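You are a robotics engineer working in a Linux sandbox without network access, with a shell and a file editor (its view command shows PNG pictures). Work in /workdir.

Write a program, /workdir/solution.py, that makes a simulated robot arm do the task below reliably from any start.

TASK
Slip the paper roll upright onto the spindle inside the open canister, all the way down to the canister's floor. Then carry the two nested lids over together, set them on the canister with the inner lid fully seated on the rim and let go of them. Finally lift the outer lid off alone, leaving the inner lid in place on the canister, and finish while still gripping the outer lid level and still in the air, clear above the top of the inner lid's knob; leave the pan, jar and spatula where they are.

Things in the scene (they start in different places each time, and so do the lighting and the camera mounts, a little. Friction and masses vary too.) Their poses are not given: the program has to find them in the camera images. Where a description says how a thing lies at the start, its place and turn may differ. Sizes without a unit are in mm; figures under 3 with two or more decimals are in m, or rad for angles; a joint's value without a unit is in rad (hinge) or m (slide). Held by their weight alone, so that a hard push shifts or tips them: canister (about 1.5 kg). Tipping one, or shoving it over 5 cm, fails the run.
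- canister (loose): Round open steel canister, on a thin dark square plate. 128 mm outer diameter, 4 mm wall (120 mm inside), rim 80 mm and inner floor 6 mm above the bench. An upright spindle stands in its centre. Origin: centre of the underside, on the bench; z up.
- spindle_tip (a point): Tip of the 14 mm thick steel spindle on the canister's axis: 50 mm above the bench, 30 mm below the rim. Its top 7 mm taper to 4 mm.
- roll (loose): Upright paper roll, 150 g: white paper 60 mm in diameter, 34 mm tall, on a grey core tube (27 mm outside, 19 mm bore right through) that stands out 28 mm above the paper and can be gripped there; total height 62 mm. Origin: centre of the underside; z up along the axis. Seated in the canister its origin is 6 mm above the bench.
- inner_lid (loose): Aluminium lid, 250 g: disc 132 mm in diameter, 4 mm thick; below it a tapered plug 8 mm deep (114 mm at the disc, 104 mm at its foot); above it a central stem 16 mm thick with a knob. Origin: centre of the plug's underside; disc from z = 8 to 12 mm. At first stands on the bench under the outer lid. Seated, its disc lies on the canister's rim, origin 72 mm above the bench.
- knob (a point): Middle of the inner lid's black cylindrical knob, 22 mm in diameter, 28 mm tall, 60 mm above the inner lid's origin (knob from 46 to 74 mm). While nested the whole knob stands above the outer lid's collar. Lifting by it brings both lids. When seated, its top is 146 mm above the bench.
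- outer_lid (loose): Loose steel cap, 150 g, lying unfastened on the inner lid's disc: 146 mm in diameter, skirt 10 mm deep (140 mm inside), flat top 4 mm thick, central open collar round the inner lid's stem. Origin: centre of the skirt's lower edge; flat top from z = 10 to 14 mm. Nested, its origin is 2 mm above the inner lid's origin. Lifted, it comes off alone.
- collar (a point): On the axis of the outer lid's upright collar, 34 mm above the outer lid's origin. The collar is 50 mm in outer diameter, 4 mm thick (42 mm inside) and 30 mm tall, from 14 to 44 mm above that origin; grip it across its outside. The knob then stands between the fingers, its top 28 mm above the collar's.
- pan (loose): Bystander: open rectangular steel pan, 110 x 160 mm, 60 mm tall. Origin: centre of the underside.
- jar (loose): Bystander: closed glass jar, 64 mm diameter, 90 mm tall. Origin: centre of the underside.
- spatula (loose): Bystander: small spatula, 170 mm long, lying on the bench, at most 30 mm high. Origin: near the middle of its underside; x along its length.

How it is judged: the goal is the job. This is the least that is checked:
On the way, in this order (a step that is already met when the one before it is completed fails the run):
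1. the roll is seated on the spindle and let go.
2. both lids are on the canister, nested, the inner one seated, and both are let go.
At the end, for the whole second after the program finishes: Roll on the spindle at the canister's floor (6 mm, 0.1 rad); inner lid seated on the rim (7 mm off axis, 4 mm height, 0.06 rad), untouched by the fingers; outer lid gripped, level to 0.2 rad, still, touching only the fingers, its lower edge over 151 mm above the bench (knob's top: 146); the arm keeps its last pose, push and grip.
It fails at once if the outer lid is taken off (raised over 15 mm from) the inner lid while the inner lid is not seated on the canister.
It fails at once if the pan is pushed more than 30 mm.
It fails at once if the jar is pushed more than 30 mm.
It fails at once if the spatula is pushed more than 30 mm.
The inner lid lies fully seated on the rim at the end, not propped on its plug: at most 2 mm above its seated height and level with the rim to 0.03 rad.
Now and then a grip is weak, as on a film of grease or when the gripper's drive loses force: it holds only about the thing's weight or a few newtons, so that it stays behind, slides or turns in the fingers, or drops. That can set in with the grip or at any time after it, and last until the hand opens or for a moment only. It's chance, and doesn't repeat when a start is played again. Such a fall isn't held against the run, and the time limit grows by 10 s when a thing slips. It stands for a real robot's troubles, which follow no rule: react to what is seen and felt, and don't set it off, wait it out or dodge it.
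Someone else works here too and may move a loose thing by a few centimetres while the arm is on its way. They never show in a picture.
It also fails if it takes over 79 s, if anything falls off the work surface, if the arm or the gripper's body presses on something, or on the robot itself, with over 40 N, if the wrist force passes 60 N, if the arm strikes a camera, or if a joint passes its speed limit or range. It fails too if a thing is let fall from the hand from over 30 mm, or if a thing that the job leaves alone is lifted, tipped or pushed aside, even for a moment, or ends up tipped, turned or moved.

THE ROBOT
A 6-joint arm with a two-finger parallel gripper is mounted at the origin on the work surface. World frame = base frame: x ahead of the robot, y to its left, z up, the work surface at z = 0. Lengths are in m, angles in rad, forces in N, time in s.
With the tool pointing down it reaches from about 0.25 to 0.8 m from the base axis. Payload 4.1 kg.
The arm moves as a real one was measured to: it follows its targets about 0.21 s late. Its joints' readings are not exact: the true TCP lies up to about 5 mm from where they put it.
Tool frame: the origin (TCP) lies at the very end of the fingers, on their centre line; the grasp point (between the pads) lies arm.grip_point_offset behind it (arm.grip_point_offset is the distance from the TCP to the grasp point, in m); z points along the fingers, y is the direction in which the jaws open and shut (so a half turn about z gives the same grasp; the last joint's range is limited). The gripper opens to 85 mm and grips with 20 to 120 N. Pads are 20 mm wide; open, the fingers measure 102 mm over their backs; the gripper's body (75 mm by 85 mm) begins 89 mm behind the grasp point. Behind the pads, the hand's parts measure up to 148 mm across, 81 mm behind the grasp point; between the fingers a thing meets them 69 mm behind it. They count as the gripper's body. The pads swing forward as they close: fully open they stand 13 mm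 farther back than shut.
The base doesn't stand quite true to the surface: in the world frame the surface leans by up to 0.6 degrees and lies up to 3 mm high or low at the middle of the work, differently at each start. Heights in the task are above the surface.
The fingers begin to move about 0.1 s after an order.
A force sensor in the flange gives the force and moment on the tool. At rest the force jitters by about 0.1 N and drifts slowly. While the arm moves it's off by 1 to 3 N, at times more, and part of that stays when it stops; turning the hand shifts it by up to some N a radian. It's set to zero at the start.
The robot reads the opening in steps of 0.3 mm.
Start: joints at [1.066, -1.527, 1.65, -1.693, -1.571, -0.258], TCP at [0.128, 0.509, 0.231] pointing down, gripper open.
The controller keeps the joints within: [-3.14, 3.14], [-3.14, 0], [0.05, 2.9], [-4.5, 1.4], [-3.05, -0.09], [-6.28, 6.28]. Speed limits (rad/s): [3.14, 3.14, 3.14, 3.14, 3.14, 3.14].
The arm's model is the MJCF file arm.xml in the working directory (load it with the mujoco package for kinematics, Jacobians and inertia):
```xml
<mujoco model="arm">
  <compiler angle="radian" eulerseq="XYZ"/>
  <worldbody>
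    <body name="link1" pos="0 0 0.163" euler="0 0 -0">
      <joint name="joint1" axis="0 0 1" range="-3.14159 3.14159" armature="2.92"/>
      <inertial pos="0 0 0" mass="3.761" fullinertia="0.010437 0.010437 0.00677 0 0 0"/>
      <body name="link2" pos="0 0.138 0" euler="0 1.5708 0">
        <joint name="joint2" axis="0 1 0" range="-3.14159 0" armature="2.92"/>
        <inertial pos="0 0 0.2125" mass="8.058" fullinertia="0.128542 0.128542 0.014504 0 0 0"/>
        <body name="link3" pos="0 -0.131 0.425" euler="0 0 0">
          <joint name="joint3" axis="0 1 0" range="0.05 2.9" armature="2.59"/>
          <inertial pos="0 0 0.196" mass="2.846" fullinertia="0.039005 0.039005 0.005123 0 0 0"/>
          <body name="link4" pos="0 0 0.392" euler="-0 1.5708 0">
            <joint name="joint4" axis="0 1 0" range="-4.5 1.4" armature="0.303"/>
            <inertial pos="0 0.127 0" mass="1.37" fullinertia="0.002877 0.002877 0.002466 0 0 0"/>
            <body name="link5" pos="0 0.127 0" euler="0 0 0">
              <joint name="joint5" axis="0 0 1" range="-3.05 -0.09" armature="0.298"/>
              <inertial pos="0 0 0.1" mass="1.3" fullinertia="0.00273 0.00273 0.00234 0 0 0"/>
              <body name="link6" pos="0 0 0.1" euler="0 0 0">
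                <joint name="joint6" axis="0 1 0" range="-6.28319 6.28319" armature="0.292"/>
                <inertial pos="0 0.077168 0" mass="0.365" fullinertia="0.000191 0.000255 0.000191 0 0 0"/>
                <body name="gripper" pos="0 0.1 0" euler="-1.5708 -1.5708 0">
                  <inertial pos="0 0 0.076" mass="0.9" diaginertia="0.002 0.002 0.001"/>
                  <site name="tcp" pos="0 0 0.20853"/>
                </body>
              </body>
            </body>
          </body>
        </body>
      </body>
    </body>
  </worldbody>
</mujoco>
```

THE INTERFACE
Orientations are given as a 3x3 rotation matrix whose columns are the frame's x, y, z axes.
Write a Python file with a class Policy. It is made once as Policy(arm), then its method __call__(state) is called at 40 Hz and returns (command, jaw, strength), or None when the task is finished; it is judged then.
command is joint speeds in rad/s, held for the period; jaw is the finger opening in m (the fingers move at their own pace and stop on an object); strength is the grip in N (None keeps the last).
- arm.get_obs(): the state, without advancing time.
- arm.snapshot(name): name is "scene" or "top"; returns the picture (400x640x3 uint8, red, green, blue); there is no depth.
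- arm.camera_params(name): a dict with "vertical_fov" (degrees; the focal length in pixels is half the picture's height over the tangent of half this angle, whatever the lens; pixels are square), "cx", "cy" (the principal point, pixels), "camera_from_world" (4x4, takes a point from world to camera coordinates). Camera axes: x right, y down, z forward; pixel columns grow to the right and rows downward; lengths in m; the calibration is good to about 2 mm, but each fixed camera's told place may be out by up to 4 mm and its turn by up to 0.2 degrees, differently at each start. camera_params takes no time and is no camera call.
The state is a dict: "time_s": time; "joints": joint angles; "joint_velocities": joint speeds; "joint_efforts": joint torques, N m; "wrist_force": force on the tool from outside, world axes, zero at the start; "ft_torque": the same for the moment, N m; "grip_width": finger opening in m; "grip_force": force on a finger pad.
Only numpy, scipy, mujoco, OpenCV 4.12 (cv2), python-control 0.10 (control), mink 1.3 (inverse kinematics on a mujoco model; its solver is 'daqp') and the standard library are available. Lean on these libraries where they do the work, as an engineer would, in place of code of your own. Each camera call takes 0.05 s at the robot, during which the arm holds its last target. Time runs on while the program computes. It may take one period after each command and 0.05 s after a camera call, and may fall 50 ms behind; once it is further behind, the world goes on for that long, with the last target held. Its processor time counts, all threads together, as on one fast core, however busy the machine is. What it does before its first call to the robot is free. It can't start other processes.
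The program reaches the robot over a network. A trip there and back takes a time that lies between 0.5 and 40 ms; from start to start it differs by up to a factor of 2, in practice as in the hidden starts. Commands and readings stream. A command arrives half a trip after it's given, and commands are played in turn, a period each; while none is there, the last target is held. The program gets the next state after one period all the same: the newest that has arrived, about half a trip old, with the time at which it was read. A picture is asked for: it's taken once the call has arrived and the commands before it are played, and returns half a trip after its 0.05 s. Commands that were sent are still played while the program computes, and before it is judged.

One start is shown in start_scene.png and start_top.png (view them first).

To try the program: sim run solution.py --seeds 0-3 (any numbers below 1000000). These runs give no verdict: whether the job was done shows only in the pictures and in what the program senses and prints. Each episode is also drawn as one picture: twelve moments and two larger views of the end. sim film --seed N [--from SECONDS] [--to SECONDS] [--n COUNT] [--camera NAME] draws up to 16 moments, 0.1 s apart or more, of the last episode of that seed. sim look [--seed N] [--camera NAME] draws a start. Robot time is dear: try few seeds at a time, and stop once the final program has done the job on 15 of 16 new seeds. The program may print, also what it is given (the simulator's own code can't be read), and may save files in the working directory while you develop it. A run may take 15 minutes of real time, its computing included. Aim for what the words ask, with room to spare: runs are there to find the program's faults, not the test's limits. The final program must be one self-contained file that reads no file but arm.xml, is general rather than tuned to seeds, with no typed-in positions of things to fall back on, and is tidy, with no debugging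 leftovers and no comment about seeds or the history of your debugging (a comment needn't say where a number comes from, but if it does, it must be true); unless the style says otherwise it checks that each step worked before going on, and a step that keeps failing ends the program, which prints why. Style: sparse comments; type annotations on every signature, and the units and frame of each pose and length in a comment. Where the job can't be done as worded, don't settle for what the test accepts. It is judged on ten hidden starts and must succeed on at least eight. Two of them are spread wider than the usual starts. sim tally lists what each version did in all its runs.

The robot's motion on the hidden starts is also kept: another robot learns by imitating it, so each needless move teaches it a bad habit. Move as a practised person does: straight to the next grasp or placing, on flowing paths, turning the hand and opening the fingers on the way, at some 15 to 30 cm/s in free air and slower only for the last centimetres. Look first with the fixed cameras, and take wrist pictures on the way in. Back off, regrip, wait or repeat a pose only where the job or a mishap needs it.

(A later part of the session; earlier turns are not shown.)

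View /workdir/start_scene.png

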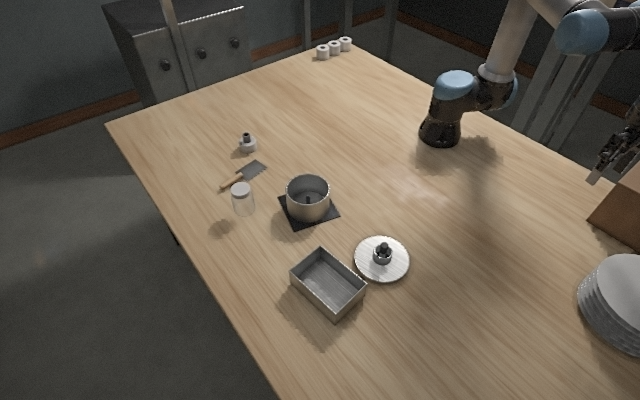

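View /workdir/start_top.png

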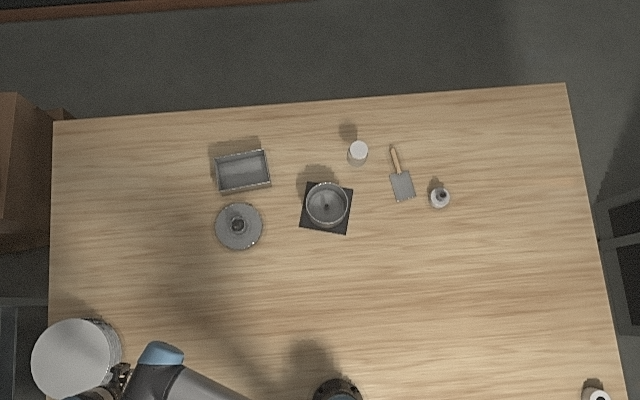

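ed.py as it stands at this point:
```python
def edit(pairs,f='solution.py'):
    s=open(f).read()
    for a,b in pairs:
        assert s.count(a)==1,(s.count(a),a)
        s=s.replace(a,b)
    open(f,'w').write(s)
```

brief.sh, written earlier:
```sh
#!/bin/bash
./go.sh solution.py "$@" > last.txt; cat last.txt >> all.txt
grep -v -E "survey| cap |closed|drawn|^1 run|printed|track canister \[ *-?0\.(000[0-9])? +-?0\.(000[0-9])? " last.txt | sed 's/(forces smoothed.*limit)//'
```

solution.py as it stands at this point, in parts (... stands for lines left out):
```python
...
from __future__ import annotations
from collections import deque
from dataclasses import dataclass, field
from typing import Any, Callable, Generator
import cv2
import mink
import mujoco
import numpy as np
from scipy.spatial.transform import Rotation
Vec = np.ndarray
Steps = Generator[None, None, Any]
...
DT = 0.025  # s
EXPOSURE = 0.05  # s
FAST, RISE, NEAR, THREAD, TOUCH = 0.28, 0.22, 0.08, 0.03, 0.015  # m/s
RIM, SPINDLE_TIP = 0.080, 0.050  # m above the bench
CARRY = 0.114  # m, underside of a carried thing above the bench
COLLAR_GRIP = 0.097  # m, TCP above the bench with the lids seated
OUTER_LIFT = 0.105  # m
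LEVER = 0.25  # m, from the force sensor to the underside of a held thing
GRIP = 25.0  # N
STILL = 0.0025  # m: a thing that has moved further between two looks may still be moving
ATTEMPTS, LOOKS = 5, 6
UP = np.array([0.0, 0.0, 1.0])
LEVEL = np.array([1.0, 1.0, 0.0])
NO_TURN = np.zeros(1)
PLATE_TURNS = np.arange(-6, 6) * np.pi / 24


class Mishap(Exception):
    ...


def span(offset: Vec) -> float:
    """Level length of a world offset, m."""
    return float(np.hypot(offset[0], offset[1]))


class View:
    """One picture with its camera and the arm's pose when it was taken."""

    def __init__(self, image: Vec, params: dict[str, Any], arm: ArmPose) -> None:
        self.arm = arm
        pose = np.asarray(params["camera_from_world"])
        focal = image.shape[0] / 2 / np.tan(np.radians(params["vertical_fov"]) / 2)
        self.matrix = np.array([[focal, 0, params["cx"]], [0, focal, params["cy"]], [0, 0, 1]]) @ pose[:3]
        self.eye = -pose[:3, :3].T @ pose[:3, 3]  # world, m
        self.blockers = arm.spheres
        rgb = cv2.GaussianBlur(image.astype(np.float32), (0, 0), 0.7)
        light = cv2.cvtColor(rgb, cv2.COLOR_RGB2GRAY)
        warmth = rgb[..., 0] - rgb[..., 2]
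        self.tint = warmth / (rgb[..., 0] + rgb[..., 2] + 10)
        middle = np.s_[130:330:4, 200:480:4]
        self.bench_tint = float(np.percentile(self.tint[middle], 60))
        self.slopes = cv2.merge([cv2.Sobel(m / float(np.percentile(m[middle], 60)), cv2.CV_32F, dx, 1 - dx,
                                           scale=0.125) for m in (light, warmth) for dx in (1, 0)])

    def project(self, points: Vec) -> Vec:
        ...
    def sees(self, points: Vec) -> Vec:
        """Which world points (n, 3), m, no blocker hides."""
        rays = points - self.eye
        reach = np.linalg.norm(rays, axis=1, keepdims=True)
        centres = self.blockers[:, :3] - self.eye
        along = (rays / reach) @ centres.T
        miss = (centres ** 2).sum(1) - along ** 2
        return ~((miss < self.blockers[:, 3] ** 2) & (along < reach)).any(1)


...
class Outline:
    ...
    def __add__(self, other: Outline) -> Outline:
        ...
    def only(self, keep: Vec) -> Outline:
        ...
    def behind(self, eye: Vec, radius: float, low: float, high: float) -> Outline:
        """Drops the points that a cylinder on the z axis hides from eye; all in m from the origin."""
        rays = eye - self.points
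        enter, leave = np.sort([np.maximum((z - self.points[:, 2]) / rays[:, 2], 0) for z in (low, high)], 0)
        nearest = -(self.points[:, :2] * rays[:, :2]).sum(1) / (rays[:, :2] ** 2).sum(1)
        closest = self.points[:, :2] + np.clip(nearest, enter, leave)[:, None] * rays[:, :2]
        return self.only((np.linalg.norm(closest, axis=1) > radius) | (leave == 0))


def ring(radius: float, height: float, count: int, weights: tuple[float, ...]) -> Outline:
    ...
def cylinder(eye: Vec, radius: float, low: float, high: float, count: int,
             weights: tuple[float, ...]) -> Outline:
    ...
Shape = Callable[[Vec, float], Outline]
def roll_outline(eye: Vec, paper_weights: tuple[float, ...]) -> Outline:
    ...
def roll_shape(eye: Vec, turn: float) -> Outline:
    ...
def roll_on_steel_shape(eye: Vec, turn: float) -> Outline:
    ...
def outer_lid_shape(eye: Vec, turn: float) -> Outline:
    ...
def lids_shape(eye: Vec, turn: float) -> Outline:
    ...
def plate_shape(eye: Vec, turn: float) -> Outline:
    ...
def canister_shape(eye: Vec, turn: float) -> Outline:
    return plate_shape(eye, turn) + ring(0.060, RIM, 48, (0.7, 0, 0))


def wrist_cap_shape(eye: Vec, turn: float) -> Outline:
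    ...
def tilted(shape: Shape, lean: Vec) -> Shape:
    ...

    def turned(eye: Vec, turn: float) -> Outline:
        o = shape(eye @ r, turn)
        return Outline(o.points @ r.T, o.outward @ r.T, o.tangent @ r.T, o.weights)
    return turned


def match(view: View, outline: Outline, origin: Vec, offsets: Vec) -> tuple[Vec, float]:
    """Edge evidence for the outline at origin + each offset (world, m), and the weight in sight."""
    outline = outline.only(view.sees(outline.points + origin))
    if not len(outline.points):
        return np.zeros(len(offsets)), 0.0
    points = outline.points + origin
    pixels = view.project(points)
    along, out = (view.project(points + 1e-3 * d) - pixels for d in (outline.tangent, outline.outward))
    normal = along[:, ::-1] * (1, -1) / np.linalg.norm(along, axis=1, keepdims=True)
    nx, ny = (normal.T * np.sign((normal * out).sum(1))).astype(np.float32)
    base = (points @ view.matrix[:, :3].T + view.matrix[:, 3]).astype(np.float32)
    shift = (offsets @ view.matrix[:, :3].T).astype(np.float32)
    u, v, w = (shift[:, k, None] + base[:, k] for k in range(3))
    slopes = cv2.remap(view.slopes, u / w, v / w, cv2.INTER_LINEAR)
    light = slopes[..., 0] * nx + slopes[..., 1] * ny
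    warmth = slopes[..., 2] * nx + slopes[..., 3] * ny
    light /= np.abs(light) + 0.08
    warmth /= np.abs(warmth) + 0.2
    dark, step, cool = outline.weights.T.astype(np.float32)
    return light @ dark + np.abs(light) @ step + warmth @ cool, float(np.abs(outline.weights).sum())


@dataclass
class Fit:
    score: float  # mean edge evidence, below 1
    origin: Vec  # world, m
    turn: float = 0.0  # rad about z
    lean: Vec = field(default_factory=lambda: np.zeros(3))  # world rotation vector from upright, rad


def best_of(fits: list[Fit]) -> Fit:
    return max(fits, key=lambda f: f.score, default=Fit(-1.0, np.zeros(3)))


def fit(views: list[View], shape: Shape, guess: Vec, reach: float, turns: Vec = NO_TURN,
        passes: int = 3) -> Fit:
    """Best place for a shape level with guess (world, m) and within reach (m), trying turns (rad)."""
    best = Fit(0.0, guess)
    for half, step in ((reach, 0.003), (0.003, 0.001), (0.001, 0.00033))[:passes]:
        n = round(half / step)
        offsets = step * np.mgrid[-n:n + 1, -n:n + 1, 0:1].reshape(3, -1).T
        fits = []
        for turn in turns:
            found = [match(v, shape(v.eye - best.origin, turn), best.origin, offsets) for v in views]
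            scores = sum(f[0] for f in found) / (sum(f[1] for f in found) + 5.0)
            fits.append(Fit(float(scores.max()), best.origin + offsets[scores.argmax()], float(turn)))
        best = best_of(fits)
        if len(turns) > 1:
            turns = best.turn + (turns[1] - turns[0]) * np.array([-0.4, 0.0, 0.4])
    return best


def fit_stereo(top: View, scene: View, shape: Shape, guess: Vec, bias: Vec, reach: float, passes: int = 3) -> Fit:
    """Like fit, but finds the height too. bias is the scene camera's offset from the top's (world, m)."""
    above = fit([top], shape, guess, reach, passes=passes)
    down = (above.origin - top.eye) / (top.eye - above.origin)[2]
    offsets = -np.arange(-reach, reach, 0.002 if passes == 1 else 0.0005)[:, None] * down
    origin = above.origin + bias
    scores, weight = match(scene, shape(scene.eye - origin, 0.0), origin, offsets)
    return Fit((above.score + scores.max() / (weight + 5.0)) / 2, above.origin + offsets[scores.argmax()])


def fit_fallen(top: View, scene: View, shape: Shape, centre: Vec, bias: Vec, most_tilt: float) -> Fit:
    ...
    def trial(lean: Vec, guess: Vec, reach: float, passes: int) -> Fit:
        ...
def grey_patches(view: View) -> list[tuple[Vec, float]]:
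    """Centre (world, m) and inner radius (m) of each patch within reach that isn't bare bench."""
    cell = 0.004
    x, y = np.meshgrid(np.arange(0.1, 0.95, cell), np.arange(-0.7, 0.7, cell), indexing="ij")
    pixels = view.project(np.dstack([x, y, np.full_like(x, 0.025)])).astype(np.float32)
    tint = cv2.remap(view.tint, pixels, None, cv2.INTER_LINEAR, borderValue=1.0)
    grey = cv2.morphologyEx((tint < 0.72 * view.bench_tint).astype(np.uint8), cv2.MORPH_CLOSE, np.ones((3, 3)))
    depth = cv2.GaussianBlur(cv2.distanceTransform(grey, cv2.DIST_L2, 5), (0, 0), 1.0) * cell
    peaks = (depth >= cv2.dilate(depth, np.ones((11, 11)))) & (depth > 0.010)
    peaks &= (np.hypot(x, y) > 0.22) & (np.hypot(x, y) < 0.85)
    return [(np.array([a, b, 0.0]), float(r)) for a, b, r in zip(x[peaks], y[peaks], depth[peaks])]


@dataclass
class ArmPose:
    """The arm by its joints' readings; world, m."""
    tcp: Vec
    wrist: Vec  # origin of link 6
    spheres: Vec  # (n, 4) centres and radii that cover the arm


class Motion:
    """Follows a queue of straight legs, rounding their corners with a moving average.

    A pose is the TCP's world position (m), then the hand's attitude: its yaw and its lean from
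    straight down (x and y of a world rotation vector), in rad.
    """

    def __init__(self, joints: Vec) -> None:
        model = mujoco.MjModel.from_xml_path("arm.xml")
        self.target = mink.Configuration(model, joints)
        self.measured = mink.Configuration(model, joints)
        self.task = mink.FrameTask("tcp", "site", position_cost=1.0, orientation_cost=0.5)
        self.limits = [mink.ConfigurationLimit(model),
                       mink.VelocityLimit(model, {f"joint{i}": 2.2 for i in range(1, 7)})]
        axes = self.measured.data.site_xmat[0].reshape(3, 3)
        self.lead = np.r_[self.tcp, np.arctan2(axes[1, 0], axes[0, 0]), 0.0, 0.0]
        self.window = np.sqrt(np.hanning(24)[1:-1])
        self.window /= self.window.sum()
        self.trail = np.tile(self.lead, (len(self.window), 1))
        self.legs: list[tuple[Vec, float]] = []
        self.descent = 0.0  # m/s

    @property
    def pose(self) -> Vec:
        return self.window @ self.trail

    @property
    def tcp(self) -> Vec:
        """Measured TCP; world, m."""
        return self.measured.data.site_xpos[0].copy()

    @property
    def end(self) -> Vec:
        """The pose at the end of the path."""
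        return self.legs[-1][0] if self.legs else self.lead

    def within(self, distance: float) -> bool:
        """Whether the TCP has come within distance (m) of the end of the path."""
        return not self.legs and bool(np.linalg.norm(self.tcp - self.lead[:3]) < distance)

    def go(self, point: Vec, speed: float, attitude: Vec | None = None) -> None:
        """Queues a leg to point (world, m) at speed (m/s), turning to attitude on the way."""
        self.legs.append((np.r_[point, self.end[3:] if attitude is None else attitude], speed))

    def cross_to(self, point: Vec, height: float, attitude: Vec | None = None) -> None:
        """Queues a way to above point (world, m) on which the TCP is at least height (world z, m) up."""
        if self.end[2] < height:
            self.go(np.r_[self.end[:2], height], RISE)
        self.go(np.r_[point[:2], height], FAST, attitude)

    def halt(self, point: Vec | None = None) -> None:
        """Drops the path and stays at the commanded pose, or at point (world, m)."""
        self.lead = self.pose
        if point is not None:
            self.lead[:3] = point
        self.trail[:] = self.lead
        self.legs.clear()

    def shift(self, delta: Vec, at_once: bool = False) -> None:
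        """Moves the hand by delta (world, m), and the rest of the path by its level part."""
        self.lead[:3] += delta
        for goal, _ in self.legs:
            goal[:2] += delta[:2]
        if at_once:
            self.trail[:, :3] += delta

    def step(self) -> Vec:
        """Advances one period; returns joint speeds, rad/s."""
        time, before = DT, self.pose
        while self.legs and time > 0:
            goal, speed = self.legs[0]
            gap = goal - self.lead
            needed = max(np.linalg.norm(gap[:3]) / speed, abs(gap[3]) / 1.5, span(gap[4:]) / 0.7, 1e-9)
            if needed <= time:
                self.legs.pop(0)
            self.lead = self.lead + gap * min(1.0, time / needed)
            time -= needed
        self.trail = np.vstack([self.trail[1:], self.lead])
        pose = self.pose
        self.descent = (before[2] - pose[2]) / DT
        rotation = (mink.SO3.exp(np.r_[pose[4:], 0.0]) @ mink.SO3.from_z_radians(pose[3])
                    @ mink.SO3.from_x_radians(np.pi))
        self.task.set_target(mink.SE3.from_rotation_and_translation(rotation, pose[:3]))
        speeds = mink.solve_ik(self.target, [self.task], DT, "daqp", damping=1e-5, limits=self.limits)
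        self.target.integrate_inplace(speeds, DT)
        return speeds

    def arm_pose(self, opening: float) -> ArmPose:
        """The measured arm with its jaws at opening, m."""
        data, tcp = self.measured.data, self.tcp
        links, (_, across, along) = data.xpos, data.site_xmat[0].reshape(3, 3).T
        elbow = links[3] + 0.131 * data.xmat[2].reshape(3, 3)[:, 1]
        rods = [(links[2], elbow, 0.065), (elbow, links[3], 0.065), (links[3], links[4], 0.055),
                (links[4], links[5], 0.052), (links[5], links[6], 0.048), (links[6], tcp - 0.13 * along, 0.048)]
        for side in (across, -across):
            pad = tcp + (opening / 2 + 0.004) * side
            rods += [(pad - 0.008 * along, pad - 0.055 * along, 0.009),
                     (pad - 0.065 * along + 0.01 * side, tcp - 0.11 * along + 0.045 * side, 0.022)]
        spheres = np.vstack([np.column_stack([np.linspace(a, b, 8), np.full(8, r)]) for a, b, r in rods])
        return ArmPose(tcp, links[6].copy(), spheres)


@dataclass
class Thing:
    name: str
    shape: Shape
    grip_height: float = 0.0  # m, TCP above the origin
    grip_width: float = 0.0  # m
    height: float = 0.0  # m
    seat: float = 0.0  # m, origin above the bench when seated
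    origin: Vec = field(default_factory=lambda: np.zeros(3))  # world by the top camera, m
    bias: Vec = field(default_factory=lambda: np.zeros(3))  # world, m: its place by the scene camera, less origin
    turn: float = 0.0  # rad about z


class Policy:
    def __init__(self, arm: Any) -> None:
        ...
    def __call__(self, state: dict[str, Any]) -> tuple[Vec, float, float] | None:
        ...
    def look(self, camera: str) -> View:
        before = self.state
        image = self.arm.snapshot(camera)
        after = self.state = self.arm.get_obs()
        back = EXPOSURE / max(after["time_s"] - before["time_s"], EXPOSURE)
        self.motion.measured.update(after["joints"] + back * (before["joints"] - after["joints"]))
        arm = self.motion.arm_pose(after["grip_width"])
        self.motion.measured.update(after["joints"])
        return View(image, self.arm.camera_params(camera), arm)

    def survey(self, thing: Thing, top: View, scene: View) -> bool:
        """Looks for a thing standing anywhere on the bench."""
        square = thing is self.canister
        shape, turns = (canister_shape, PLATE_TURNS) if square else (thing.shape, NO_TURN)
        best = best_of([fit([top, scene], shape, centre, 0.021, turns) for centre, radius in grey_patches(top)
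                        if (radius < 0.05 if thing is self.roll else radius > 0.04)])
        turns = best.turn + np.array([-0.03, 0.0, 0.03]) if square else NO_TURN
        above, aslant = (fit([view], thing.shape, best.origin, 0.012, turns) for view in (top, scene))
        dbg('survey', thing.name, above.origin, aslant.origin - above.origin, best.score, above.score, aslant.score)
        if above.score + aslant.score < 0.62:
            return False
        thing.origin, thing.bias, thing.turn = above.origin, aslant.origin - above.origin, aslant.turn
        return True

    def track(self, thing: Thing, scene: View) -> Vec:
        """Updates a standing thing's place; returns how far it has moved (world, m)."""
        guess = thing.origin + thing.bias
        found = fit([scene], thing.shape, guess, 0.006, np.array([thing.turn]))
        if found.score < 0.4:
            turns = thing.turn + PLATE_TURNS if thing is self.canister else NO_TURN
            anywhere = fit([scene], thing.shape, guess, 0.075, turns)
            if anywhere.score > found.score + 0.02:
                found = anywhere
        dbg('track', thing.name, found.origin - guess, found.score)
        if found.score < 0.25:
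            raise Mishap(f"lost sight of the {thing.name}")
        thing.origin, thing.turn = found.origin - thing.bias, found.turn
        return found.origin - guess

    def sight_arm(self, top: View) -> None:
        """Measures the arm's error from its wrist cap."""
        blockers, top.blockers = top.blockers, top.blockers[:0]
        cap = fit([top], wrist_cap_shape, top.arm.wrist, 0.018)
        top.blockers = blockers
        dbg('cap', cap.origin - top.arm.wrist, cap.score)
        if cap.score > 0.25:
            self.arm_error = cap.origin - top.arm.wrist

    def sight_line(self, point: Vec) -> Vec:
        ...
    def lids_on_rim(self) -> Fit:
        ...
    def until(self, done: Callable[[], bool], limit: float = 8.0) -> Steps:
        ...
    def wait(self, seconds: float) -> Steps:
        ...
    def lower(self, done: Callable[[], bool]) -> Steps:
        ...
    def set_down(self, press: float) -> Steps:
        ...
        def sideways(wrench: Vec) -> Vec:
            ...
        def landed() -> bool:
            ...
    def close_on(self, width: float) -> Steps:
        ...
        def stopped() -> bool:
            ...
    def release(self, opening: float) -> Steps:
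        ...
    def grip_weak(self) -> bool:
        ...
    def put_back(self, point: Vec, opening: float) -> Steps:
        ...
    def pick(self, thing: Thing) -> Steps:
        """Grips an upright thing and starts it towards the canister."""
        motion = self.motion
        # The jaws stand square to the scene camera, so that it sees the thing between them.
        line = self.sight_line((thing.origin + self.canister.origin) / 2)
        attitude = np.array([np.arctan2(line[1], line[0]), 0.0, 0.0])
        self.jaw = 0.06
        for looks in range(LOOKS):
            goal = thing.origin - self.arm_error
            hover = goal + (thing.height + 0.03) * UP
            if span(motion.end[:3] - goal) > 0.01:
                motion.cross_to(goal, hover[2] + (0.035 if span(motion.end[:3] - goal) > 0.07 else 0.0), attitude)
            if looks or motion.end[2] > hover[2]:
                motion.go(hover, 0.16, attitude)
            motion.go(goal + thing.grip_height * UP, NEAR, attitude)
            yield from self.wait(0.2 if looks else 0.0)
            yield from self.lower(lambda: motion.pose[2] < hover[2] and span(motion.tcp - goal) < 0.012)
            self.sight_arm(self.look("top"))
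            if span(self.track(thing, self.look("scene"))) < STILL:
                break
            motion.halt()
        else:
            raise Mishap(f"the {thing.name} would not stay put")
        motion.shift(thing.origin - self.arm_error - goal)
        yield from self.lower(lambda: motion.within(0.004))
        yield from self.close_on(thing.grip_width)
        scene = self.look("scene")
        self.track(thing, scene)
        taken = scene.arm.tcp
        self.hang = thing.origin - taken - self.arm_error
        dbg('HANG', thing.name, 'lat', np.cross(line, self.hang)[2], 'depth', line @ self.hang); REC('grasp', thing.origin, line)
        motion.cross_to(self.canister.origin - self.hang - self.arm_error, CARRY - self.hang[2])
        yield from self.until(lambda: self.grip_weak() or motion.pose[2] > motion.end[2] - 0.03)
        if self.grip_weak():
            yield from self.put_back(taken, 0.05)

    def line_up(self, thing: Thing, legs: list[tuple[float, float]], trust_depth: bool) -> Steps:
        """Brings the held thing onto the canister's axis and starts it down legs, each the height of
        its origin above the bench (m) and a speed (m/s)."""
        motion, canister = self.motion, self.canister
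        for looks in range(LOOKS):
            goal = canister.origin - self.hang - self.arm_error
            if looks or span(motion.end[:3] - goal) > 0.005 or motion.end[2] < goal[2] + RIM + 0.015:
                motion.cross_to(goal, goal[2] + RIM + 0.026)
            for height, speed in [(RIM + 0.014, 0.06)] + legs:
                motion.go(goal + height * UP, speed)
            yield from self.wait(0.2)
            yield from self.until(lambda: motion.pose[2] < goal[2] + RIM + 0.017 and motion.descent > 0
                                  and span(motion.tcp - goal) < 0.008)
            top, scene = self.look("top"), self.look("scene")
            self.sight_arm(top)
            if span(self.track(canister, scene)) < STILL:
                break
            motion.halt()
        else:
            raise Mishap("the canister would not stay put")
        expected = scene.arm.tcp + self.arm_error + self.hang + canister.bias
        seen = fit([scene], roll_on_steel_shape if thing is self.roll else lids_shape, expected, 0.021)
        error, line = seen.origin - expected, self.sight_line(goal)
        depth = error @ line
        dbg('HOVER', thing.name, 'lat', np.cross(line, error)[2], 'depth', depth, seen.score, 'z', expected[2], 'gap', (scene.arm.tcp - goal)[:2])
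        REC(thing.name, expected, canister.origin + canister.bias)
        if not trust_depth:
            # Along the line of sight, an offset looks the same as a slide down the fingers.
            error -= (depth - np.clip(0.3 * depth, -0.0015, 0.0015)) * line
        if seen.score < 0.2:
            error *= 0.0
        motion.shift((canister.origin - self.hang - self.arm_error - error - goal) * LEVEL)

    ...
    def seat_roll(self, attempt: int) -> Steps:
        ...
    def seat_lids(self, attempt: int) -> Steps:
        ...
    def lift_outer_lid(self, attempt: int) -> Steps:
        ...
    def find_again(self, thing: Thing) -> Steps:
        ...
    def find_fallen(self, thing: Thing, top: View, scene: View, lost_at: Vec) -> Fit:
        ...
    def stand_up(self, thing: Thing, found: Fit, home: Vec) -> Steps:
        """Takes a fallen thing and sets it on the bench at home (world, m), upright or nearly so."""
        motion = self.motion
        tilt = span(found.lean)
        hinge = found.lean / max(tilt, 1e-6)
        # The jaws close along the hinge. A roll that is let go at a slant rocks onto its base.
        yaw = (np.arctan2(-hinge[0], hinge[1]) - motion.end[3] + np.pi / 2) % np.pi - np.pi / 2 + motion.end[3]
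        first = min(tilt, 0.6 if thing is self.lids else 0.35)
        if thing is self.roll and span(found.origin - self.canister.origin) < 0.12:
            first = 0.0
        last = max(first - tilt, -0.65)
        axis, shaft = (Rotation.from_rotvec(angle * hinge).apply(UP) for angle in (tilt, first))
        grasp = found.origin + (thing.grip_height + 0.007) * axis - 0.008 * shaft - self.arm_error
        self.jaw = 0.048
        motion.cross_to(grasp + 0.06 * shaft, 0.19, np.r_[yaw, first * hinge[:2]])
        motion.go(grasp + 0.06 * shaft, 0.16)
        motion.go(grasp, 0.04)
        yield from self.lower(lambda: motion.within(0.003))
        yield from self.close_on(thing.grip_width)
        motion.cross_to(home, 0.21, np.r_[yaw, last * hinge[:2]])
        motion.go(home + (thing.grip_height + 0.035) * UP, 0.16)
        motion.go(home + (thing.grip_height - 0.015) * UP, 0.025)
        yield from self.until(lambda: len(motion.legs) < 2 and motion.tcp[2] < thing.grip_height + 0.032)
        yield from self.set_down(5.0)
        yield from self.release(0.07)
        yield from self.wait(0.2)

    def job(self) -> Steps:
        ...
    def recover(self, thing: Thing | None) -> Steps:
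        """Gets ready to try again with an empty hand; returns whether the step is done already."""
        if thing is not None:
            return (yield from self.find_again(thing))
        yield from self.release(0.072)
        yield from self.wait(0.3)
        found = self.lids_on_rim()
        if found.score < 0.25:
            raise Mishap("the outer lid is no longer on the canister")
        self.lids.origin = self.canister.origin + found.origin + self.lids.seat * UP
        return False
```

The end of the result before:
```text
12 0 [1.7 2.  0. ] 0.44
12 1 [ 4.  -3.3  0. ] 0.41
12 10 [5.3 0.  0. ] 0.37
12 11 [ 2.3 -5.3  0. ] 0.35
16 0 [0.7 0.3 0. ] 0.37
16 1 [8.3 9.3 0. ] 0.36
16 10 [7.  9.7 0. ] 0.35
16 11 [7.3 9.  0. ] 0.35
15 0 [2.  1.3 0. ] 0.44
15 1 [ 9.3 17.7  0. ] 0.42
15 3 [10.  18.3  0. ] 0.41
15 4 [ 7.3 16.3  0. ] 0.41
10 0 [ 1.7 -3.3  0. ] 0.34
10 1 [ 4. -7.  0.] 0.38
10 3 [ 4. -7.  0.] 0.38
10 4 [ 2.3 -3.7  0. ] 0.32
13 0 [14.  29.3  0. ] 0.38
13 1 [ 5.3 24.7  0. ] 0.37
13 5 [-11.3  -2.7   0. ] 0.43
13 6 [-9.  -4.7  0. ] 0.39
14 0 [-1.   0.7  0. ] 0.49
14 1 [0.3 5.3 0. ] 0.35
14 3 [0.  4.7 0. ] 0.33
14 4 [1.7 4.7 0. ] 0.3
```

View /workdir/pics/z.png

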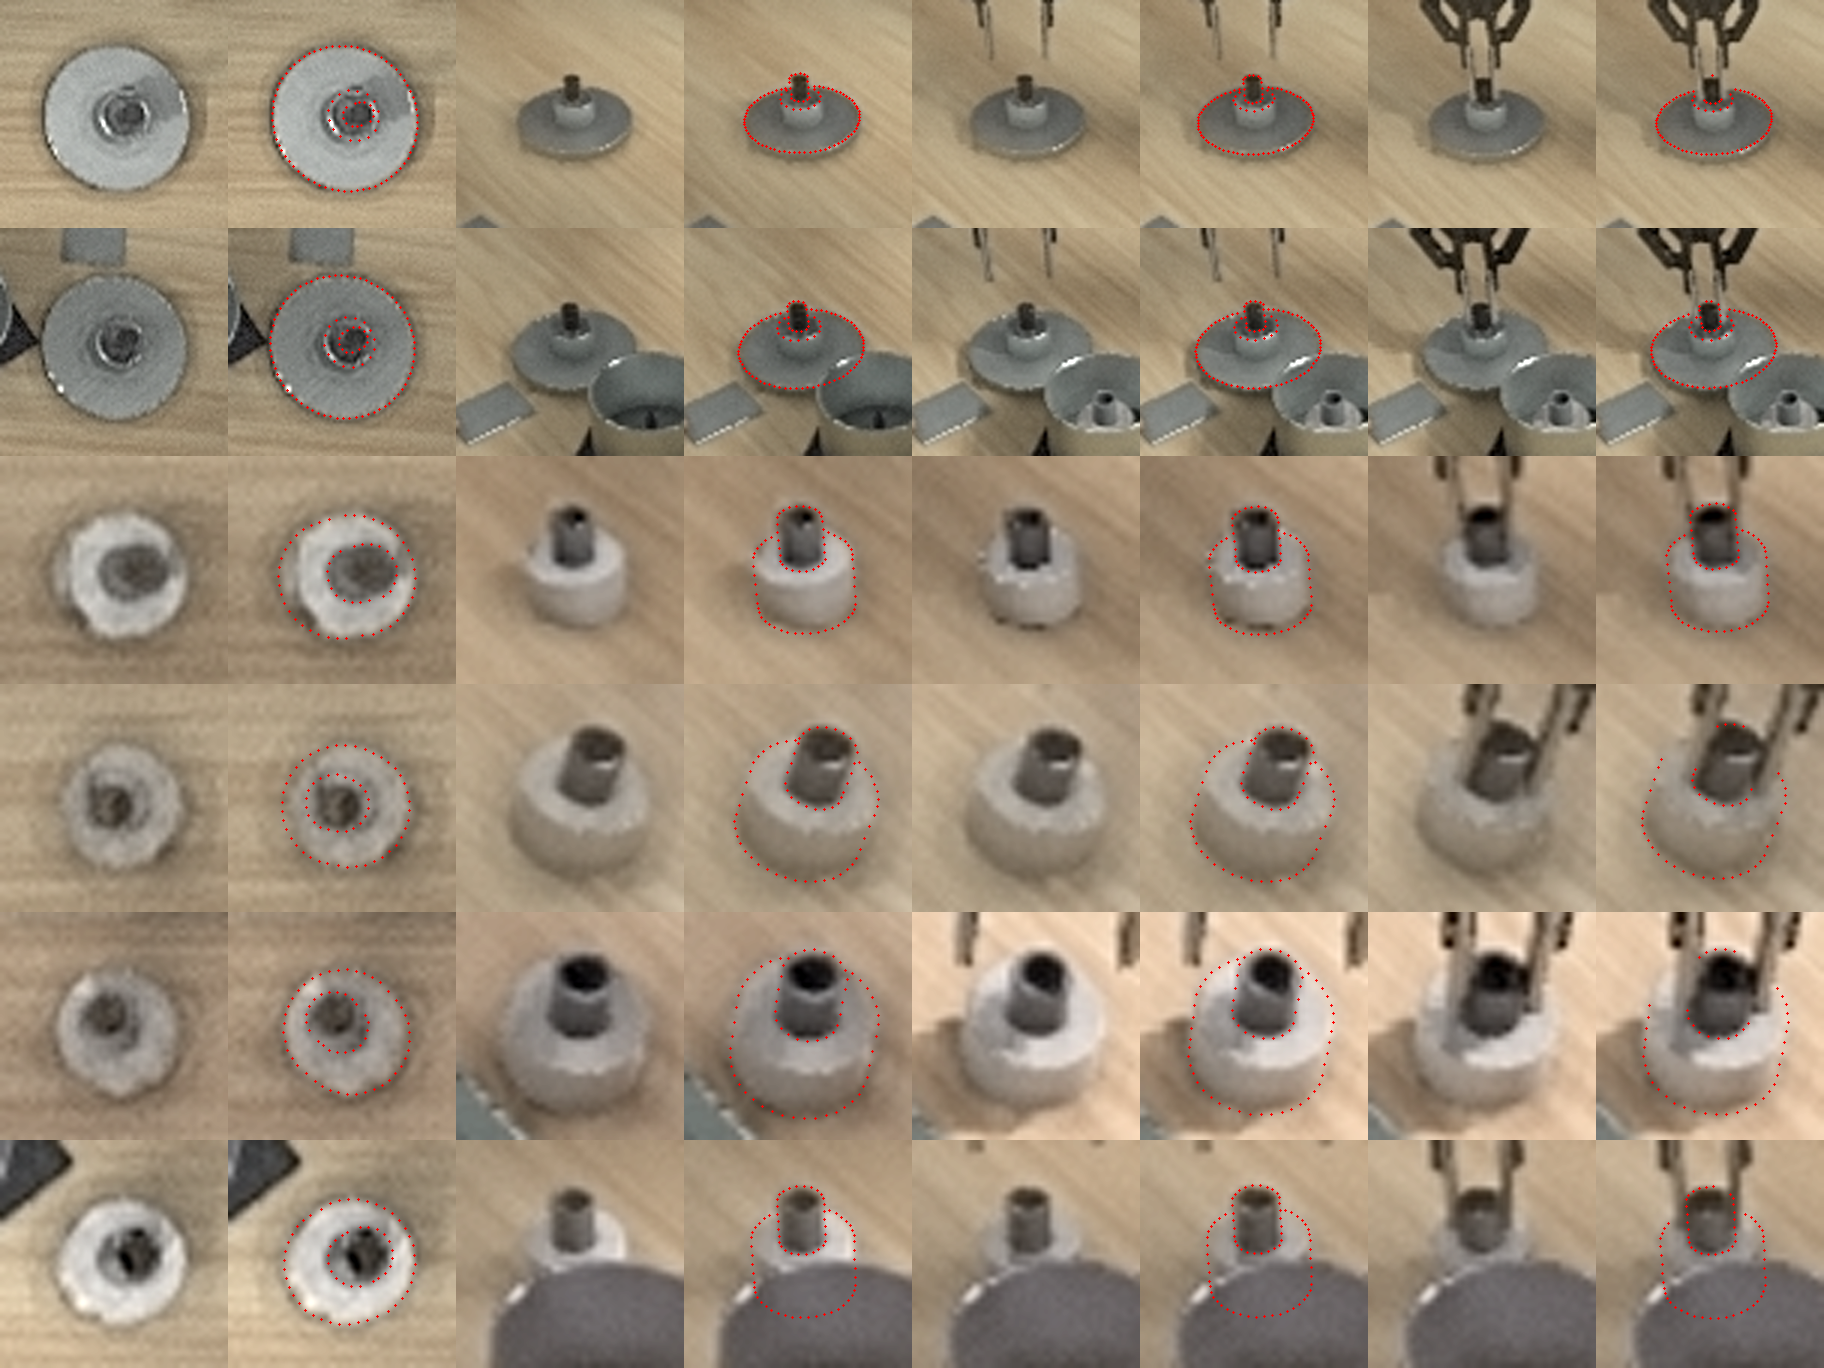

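```bash
cd /workdir; cat > reg.py <<'E'
import re,numpy as np
eye=np.array([1.015,.59,.835]);R=[]
for blk in open('all.txt').read().split(': ran')[1:]:
    v=lambda s:np.array(s.split(),float)
    S={m[0]:(v(m[1]),v(m[2])) for m in re.findall(r'survey (\w+) \[(.*?)\] \[(.*?)\]',blk)}
    z={k:-(b@(eye-o))*eye[2]/np.sum((eye-o)[:2]**2)*1e3 for k,(o,b) in S.items()}
    L=[v(m)[2]*1e3 for m in re.findall(r'landed \[(.*?)\]',blk)]
    print({k:round(x,1) for k,x in z.items()},L)
    R+=[(z['canister']-z['roll'],L[0]-6),(z['canister']-z['lids'],L[-1]-72)]
R=np.array(R);c=np.polyfit(*R.T,1);print(c,R[:,1].std(),(R[:,1]-np.polyval(c,R[:,0])).std())
E
python reg.py
```

```text
{'canister': np.float64(2.8), 'roll': np.float64(1.7), 'lids': np.float64(10.5)} [np.float64(2.0), np.float64(75.6)]
{'canister': np.float64(-2.5), 'roll': np.float64(-0.3), 'lids': np.float64(-5.2)} [np.float64(4.4), np.float64(73.2)]
{'canister': np.float64(-3.5), 'roll': np.float64(-2.2), 'lids': np.float64(-10.3)} [np.float64(4.8999999999999995), np.float64(76.5)]
{'canister': np.float64(0.5), 'roll': np.float64(-2.6), 'lids': np.float64(2.4)} [np.float64(6.1000000000000005), np.float64(70.1)]
{'canister': np.float64(11.9), 'roll': np.float64(15.8), 'lids': np.float64(6.1)} [np.float64(4.7), np.float64(71.7)]
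{'canister': np.float64(-2.5), 'roll': np.float64(-3.9), 'lids': np.float64(3.8)} [np.float64(5.8), np.float64(73.7)]
{'canister': np.float64(-4.2), 'roll': np.float64(-12.7), 'lids': np.float64(-3.6)} [np.float64(10.0), np.float64(70.8)]
{'canister': np.float64(-10.4), 'roll': np.float64(-17.8), 'lids': np.float64(-9.3)} [np.float64(8.5), np.float64(71.3)]
[0.153961   0.21841244] 2.307249106078492 2.194868529737108
```

```bash
cd /workdir; python - <<'E'
from ed import edit
edit([
('''class View:
    """One picture with its camera and the arm's pose when it was taken."""

    def __init__(self, image: Vec, params: dict[str, Any], arm: ArmPose) -> None:
        self.arm = arm
''','''def crosses(points: Vec, eye: Vec, radius: float, low: float, high: float) -> Vec:
    """Which sight lines from points (n, 3) to eye meet a cylinder on the z axis; m, in its frame."""
    rays = eye - points
    enter, leave = np.sort([np.maximum((z - points[:, 2]) / rays[:, 2], 0) for z in (low, high)], 0)
    nearest = -(points[:, :2] * rays[:, :2]).sum(1) / (rays[:, :2] ** 2).sum(1)
    closest = points[:, :2] + np.clip(nearest, enter, leave)[:, None] * rays[:, :2]
    return (np.linalg.norm(closest, axis=1) < radius) & (leave > 0)


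class View:
    """One picture with its camera and the arm's pose when it was taken."""

    def __init__(self, image: Vec, params: dict[str, Any], arm: ArmPose) -> None:
        self.arm = arm
        self.canister: Vec | None = None  # world, m: its origin, if its wall is to hide things
'''),
("        self.blockers = arm.spheres\n",""),
('''m, no blocker hides."""''','''m, neither the arm nor the canister hides."""'''),
('''        centres = self.blockers[:, :3] - self.eye
''','''        centres, radii = self.arm.spheres[:, :3] - self.eye, self.arm.spheres[:, 3]
'''),
('''        return ~((miss < self.blockers[:, 3] ** 2) & (along < reach)).any(1)
''','''        seen = ~((miss < radii ** 2) & (along < reach)).any(1)
        if self.canister is not None:
            points, eye = points - self.canister, self.eye - self.canister
            inside = (np.linalg.norm(points[:, :2], axis=1) < 0.06) & (points[:, 2] < RIM)
            seen &= np.where(inside, crosses(points, eye, 0.058, RIM, RIM), ~crosses(points, eye, 0.066, 0.0, RIM))
        return seen
'''),
('''        rays = eye - self.points
        enter, leave = np.sort([np.maximum((z - self.points[:, 2]) / rays[:, 2], 0) for z in (low, high)], 0)
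        nearest = -(self.points[:, :2] * rays[:, :2]).sum(1) / (rays[:, :2] ** 2).sum(1)
        closest = self.points[:, :2] + np.clip(nearest, enter, leave)[:, None] * rays[:, :2]
        return self.only((np.linalg.norm(closest, axis=1) > radius) | (leave == 0))
''','''        return self.only(~crosses(self.points, eye, radius, low, high))
'''),
("    return plate_shape(eye, turn) + ring(0.060, RIM, 48","    return plate_shape(eye, turn) + ring(0.060, RIM, 48"),
('''        return View(image, self.arm.camera_params(camera), arm)
''','''        view = View(image, self.arm.camera_params(camera), arm)
        if camera == "scene" and self.canister.score:
            view.canister = self.canister.origin + self.canister.bias
        return view
'''),
('''        best = best_of([fit([top, scene], shape, centre, 0.021, turns) for centre, radius in grey_patches(top)
                        if (radius < 0.05 if thing is self.roll else radius > 0.04)])
        turns = best.turn + np.array([-0.03, 0.0, 0.03]) if square else NO_TURN
        above, aslant = (fit([view], thing.shape, best.origin, 0.012, turns) for view in (top, scene))
        dbg('survey', thing.name, above.origin, aslant.origin - above.origin, best.score, above.score, aslant.score)
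        if above.score + aslant.score < 0.62:
            return False
        thing.origin, thing.bias, thing.turn = above.origin, aslant.origin - above.origin, aslant.turn
''','''        fits = []
        for centre, radius in grey_patches(top):
            if (radius < 0.05) if thing is self.roll else (radius > 0.03):
                above = fit(top, shape, centre, 0.03, turns, passes=2)
                aslant = fit(scene, shape, above.origin, 0.027, np.array([above.turn]), passes=2)
                fits.append(Fit((above.score + aslant.score) / 2, above.origin, above.turn))
        best = best_of(fits)
        dbg('cands', thing.name, np.sort([f.score for f in fits])[::-1][:3])
        if best.score < 0.29:
            return False
        turns = best.turn + np.array([-0.03, 0.0, 0.03]) if square else NO_TURN
        above, aslant = (fit(view, thing.shape, best.origin, reach, turns)
                         for view, reach in ((top, 0.006), (scene, 0.027)))
        dbg('survey', thing.name, above.origin, aslant.origin - above.origin, best.score, above.score, aslant.score)
        thing.origin, thing.bias = above.origin, aslant.origin - above.origin
        thing.turn, thing.score = aslant.turn, aslant.score
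        if square:
            scene.canister = aslant.origin
'''),
('''    def track(self, thing: Thing, scene: View) -> Vec:
        """Updates a standing thing's place; returns how far it has moved (world, m)."""''','''    def track(self, thing: Thing, scene: View) -> bool:
        """Updates a standing thing's place; returns whether it has moved since it was last seen."""'''),
('''        if found.score < 0.4:
''','''        if found.score < 0.9 * thing.score:
'''),
("found.score + 0.02","found.score + 0.06"),
('''        if found.score < 0.25:
            raise Mishap(f"lost sight of the {thing.name}")
        thing.origin, thing.turn = found.origin - thing.bias, found.turn
        return found.origin - guess
''','''        if found.score < 0.55 * thing.score:
            raise Mishap(f"lost sight of the {thing.name}")
        moved = bool(span(scene.project(found.origin) - scene.project(guess)) > 1.1)  # pixels
        if moved:
            thing.origin = found.origin - thing.bias
        thing.bias, thing.turn = found.origin - thing.origin, found.turn
        return moved
'''),
('''        blockers, top.blockers = top.blockers, top.blockers[:0]
        cap = fit([top], wrist_cap_shape, top.arm.wrist, 0.018)
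        top.blockers = blockers
''','''        top.arm.spheres = np.zeros((0, 4))
        cap = fit(top, wrist_cap_shape, top.arm.wrist, 0.021)
'''),
('"""Measures the arm\'s error from its wrist cap."""','"""Measures the arm\'s error from its wrist cap, which nothing hides from above."""'),
('if span(self.track(thing, self.look("scene"))) < STILL:','if not self.track(thing, self.look("scene")):'),
('if span(self.track(canister, scene)) < STILL:','if not self.track(canister, scene):'),
("STILL = 0.0025  # m: a thing that has moved further between two looks may still be moving\n",""),
("    turn: float = 0.0  # rad about z\n\n\nclass Policy","    turn: float = 0.0  # rad about z\n    score: float = 0.0  # of its fit in the scene picture when it was found\n\n\nclass Policy"),
('''        yield from self.close_on(thing.grip_width)
        scene = self.look("scene")
        self.track(thing, scene)
        taken = scene.arm.tcp
''','''        try:
            yield from self.close_on(thing.grip_width)
        except Mishap:
            if self.state["grip_width"] > thing.grip_width + 0.015:
                thing.grip_height += 0.005  # the tips caught the wider part below
            raise
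        scene, jaws = self.look("scene"), np.cross(UP, line)
        pushed = fit(scene, thing.shape, thing.origin + thing.bias, 0.009).origin - thing.origin - thing.bias
        thing.origin = thing.origin + (pushed @ jaws) * jaws
        taken = scene.arm.tcp
'''),
("def fit(views: list[View], shape: Shape, guess: Vec, reach: float, turns: Vec = NO_TURN,\n        passes","def fit(view: View, shape: Shape, guess: Vec, reach: float, turns: Vec = NO_TURN, passes"),
('''            found = [match(v, shape(v.eye - best.origin, turn), best.origin, offsets) for v in views]
            scores = sum(f[0] for f in found) / (sum(f[1] for f in found) + 5.0)
''','''            scores = match(view, shape(view.eye - best.origin, turn), best.origin, offsets)
'''),
('''offsets: Vec) -> tuple[Vec, float]:
    """Edge evidence for the outline at origin + each offset (world, m), and the weight in sight."""''','''offsets: Vec) -> Vec:
    """Mean edge evidence for the outline's visible part at origin + each offset (world, m)."""'''),
("return np.zeros(len(offsets)), 0.0","return np.zeros(len(offsets))"),
("return light @ dark + np.abs(light) @ step + warmth @ cool, float(np.abs(outline.weights).sum())","return (light @ dark + np.abs(light) @ step + warmth @ cool) / (np.abs(outline.weights).sum() + 5.0)"),
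("scores, weight = match(","scores = match("),
("scores.max() / (weight + 5.0)","float(scores.max())"),
("def fit_stereo(top: View, scene: View, shape: Shape, guess: Vec, bias: Vec, reach: float, passes: int = 3)","def fit_stereo(top: View, scene: View, shape: Shape, guess: Vec, bias: Vec, reach: float, passes: int)"),
])
import re
s=open('solution.py').read()
s=re.sub(r'fit\(\[(top|scene|self\.look\("scene"\))\],',r'fit(\1,',s)
open('solution.py','w').write(s)
E
cat > offl.py <<'E'
import pickle,sys,glob,numpy as np,solution as S,time
np.set_printoptions(precision=3,suppress=True)
class A:
    def __init__(s,p): s.p=p
    def get_obs(s): return s.p[0]['obs']
    def camera_params(s,n): return s.p[n=='scene']['par']
    def snapshot(s,n): return s.p[n=='scene']['im']
for f in sorted(glob.glob('data/run_*.pkl')):
    pics,L=pickle.load(open(f,'rb'));P=S.Policy(A(pics));o=[];S.dbg=lambda*a:o.append(a[2]) if a[0]=='cands' else None
    t=time.process_time();top,sc=P.look('top'),P.look('scene')
    ok=[P.survey(x,top,sc) for x in (P.canister,P.roll,P.lids)];print(f[9:-4],all(ok),*o,*[x.bias[:2]*1e3 for x in (P.canister,P.roll,P.lids)],'%.2f'%(time.process_time()-t))
E
python offl.py
cat > drop.py <<'E'
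import os
_c = Policy.__call__
def _call(s, st):
    out = _c(s, st)
    if out is None: return out
    d = span(s.motion.tcp - s.canister.origin)
    if not hasattr(s, '_d') and s.held_width and abs(s.held_width - _W) < 0.003 and d < _D and s.motion.tcp[2] > 0.13:
        s._d = st['time_s']; dbg('DROP', d)
    if hasattr(s, '_d') and st['time_s'] < s._d + 0.22: return out[0], 0.034, out[2]
    return out
Policy.__call__ = _call
E
for c in "0.025 0.20 20" "0.025 0.085 21" "0.0195 0.13 22"; do set -- $c; echo "_W,_D=$1,$2" > dp.py; EXTRA="dp.py drop.py" ./brief.sh $3; done
```

```text
0 True [0.553 0.182 0.175] [0.4   0.217 0.196] [0.44  0.229 0.163] [-2.   -2.67] [-3.   -1.66] [1.33 1.67] 0.17
1 True [0.583 0.208 0.187] [0.431 0.222 0.169] [0.412 0.262 0.209] [ 6.67 -2.33] [ 9.33 -1.67] [ 6.65 -2.  ] 0.15
10 True [0.542 0.184 0.172] [0.357 0.208 0.191] [0.432 0.236 0.206] [ 3.66 -0.34] [ 2.67 -4.01] [5.34 4.67] 0.19
11 True [0.564 0.226 0.178] [0.453 0.188 0.184] [0.459 0.259 0.185] [ 7. -3.] [ 9.01 -3.  ] [ 9.33 -4.  ] 0.15
12 True [0.509 0.207 0.158] [0.445 0.183 0.166] [0.425 0.246 0.209] [ 2.33 -3.33] [ 5. -3.] [ 2.34 -5.33] 0.15
13 True [0.494 0.238 0.177] [0.376 0.206 0.188] [0.427 0.214 0.176] [-8.67 -5.33] [-9.   -4.66] [-8.67 -2.66] 0.15
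14 True [0.55  0.213 0.168] [0.49  0.195 0.19 ] [0.393 0.256 0.178] [0.67 2.67] [1.66 5.  ] [-1.34 -2.01] 0.15
15 True [0.502 0.207 0.207] [0.432 0.199 0.195] [0.442 0.228 0.208] [0.67 4.  ] [ 7.34 16.01] [2.   3.33] 0.18
16 True [0.49  0.264 0.147] [0.436 0.184 0.182] [0.398 0.246 0.226] [6.33 8.67] [9.   8.99] [7.33 9.  ] 0.15
2 True [0.562 0.189 0.178] [0.433 0.2   0.179] [0.418 0.25  0.182] [-4.66  0.34] [-5.  2.] [-1.    8.67] 0.15
3 True [0.512 0.198 0.159] [0.467 0.2   0.195] [0.419 0.253 0.188] [3.66 4.34] [3.67 5.67] [ 6.35 11.67] 0.16
4 True [0.507 0.208 0.172] [0.449 0.203 0.178] [0.42  0.216 0.187] [-2.67 -5.  ] [-3.   -0.67] [-4.66 -5.67] 0.17
5 True [0.512 0.23  0.208] [0.449 0.204 0.174] [0.447 0.23  0.178] [ 3.33 -2.34] [ 5.67 -2.  ] [-4.33 -5.66] 0.16
6 True [0.546 0.172 0.122] [0.418 0.191 0.186] [0.431 0.216 0.172] [ 0.33 -2.33] [ 1.33 -3.33] [-2.01 -3.34] 0.15
7 True [0.559 0.213 0.19 ] [0.405 0.202 0.193] [0.418 0.234 0.187] [-4.  1.] [-1.67  1.67] [-1.34  6.67] 0.19
8 True [0.486 0.155 0.155] [0.441 0.218 0.189] [0.456 0.25  0.201] [5.33 1.33] [ 6.33 -0.34] [5.66 0.34] 0.16
9 True [0.57  0.205 0.204] [0.428 0.2   0.179] [0.441 0.222 0.22 ] [-4.34  0.  ] [-3.66 -0.33] [-7.   -3.66] 0.19
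seed 20: ran (29.57 s, 0.14 s of it while the program computed)
  peaks : {'wrist_N': 16.36, 'joint_speed': 0.27}; upsets: ['roll was moved 26 mm at 3.0 s']
    0.10 cands canister [0.5453 0.1681 0.1418]
    0.10 cands roll [0.4407 0.2008 0.1969]
    0.10 cands lids [0.4715 0.2629 0.1939]
    3.97 track roll [-0.021   0.0157  0.    ] 0.4512
    4.62 track roll [0.     0.0003 0.    ] 0.4461
    5.74 HANG roll lat -0.0017 depth -0.0
    6.64 DROP 0.1971
    seat_roll: the load slipped out of the fingers
    9.40 cands roll [0.4472 0.2031 0.1997]
    10.85 track roll [-0.0003 -0.0013  0.    ] 0.4466
    12.10 HANG roll lat -0.0012 depth -0.0
    13.93 HOVER roll lat 0.0008 depth -0.0013 0.4093 z 0.1024 gap [-0.0025 -0.0042]
    16.93 landed [ 0.0008 -0.      0.0054] [-3.8589  1.2773  0.    ]
    19.80 track lids [0.0003 0.     0.    ] 0.529
    21.10 HANG lids lat 0.0005 depth -0.0001
    23.95 HOVER lids lat -0.0025 depth 0.0011 0.4256 z 0.1022 gap [-0.0017  0.0041]
    25.18 landed [-0.0024  0.0011  0.0754] [-1.9309  1.7994  0.    ]
    25.23 on rim [-0.0017 -0.001   0.    ] 0.4373
    25.48 on rim [-0.001  -0.0007  0.    ] 0.45
    28.27 lifted [0.0027 0.005  0.    ] 0.3781 0.0057
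seed 21: ran (35.02 s, 4.93 s of it while the program computed)
  peaks : {'wrist_N': 41.06, 'joint_speed': 0.27}
    0.10 cands canister [0.5788 0.169  0.1666]
    0.10 cands roll [0.4409 0.2174 0.1814]
    0.10 cands lids [0.4287 0.2555 0.1845]
    4.00 track roll [-0.0003  0.      0.    ] 0.4698
    5.25 HANG roll lat -0.0025 depth 0.0
    6.72 DROP 0.0791
    7.23 HOVER roll lat 0.0015 depth -0.0136 0.1162 z 0.1018 gap [ 0.0009 -0.0042]
    seat_roll: the load slipped out of the fingers
    9.33 cands roll [0.2012 0.188 ]
    9.33 fallen [Fit(score=0.2504948253062664, origin=array([ 0.6921, -0.0942,  0.081 ]), turn=0.0, lean=array([-0.9163,  1.5708,  0.    ])), Fit(score=0.238047107763591, origin=array([ 0.6647, -0.302 , -0.0135]), turn=0.0, lean=array([ 0.7854, -1.1781,  0.    ])), Fit(score=0.46516972325495, origin=array([ 0.4703, -0.0696,  0.0405]), turn=0.0, lean=array([ 0.6545, -0.1309,  0.    ]))]
    seat_roll: the hand met something on its way down
    15.88 cands roll [0.1897 0.1863]
    15.88 fallen [Fit(score=0.2581456567796322, origin=array([ 0.7132, -0.1031,  0.0785]), turn=0.0, lean=array([-1.6362, -0.9817,  0.    ])), Fit(score=0.2407340838871751, origin=array([ 0.6643, -0.3022, -0.014 ]), turn=0.0, lean=array([ 0.7854, -1.1781,  0.    ])), Fit(score=0.48692002960649194, origin=array([ 0.4713, -0.0713,  0.04  ]), turn=0.0, lean=array([ 0.589 , -0.1309,  0.    ]))]
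    seat_roll: the hand met something on its way down
    22.65 cands roll [0.1877 0.1828]
    22.65 fallen [Fit(score=0.2567072818359305, origin=array([ 0.7133, -0.1037,  0.077 ]), turn=0.0, lean=array([-1.6362, -0.9817,  0.    ])), Fit(score=0.2406641712258656, origin=array([ 0.6524, -0.3241, -0.0175]), turn=0.0, lean=array([-0.9163, -0.7199,  0.    ])), Fit(score=0.4895894406821607, origin=array([ 0.472 , -0.0713,  0.0405]), turn=0.0, lean=array([ 0.589 , -0.1309,  0.    ]))]
    seat_roll: the hand met something on its way down
    29.34 cands roll [0.1874 0.1855]
    29.34 fallen [Fit(score=0.257226766630859, origin=array([ 0.7124, -0.1039,  0.078 ]), turn=0.0, lean=array([-1.6362, -0.9817,  0.    ])), Fit(score=0.23694347749214456, origin=array([ 0.6553, -0.3223, -0.018 ]), turn=0.0, lean=array([-0.8508, -0.7854,  0.    ])), Fit(score=0.47988291639300246, origin=array([ 0.4723, -0.0717,  0.04  ]), turn=0.0, lean=array([ 0.589 , -0.1309,  0.    ]))]
    seat_roll: the hand met something on its way down
    Giving up: seat_roll keeps failing
seed 22: ran (30.12 s, 0.23 s of it while the program computed)
  peaks : {'wrist_N': 18.27, 'joint_speed': 0.31}
    0.10 cands canister [0.5351 0.2026 0.1763]
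    0.10 cands roll [0.4264 0.2257 0.1858]
    0.10 cands lids [0.3916 0.273  0.1936]
    4.13 track roll [0. 0. 0.] 0.4506
    5.38 HANG roll lat 0.0013 depth 0.0
    7.89 HOVER roll lat -0.0012 depth -0.002 0.3744 z 0.1012 gap [-0.0012 -0.0038]
    10.94 landed [-0.0006  0.0013  0.0045] [-4.6371  0.9304  0.    ]
    13.39 track lids [0. 0. 0.] 0.4325
    14.69 HANG lids lat 0.0005 depth -0.0001
    16.44 DROP 0.1232
    seat_lids: the load slipped out of the fingers
    19.12 cands lids [0.4273 0.3058 0.2644]
    21.29 track lids [0.0003 0.     0.    ] 0.4811
    22.59 HANG lids lat -0.0003 depth -0.0001
    24.30 HOVER lids lat 0.0017 depth -0.0043 0.4537 z 0.1022 gap [-0.0014  0.0043]
    25.75 landed [0.002  0.0002 0.0721] [-1.6251  2.6875  0.    ]
    25.80 track canister [0.001 0.001 0.   ] 0.4232
    25.80 on rim [-0.0013 -0.002   0.    ] 0.4534
    26.05 on rim [-0.002  -0.0023  0.    ] 0.4856
    28.82 lifted [0.002  0.0007 0.    ] 0.4806 0.0018
```

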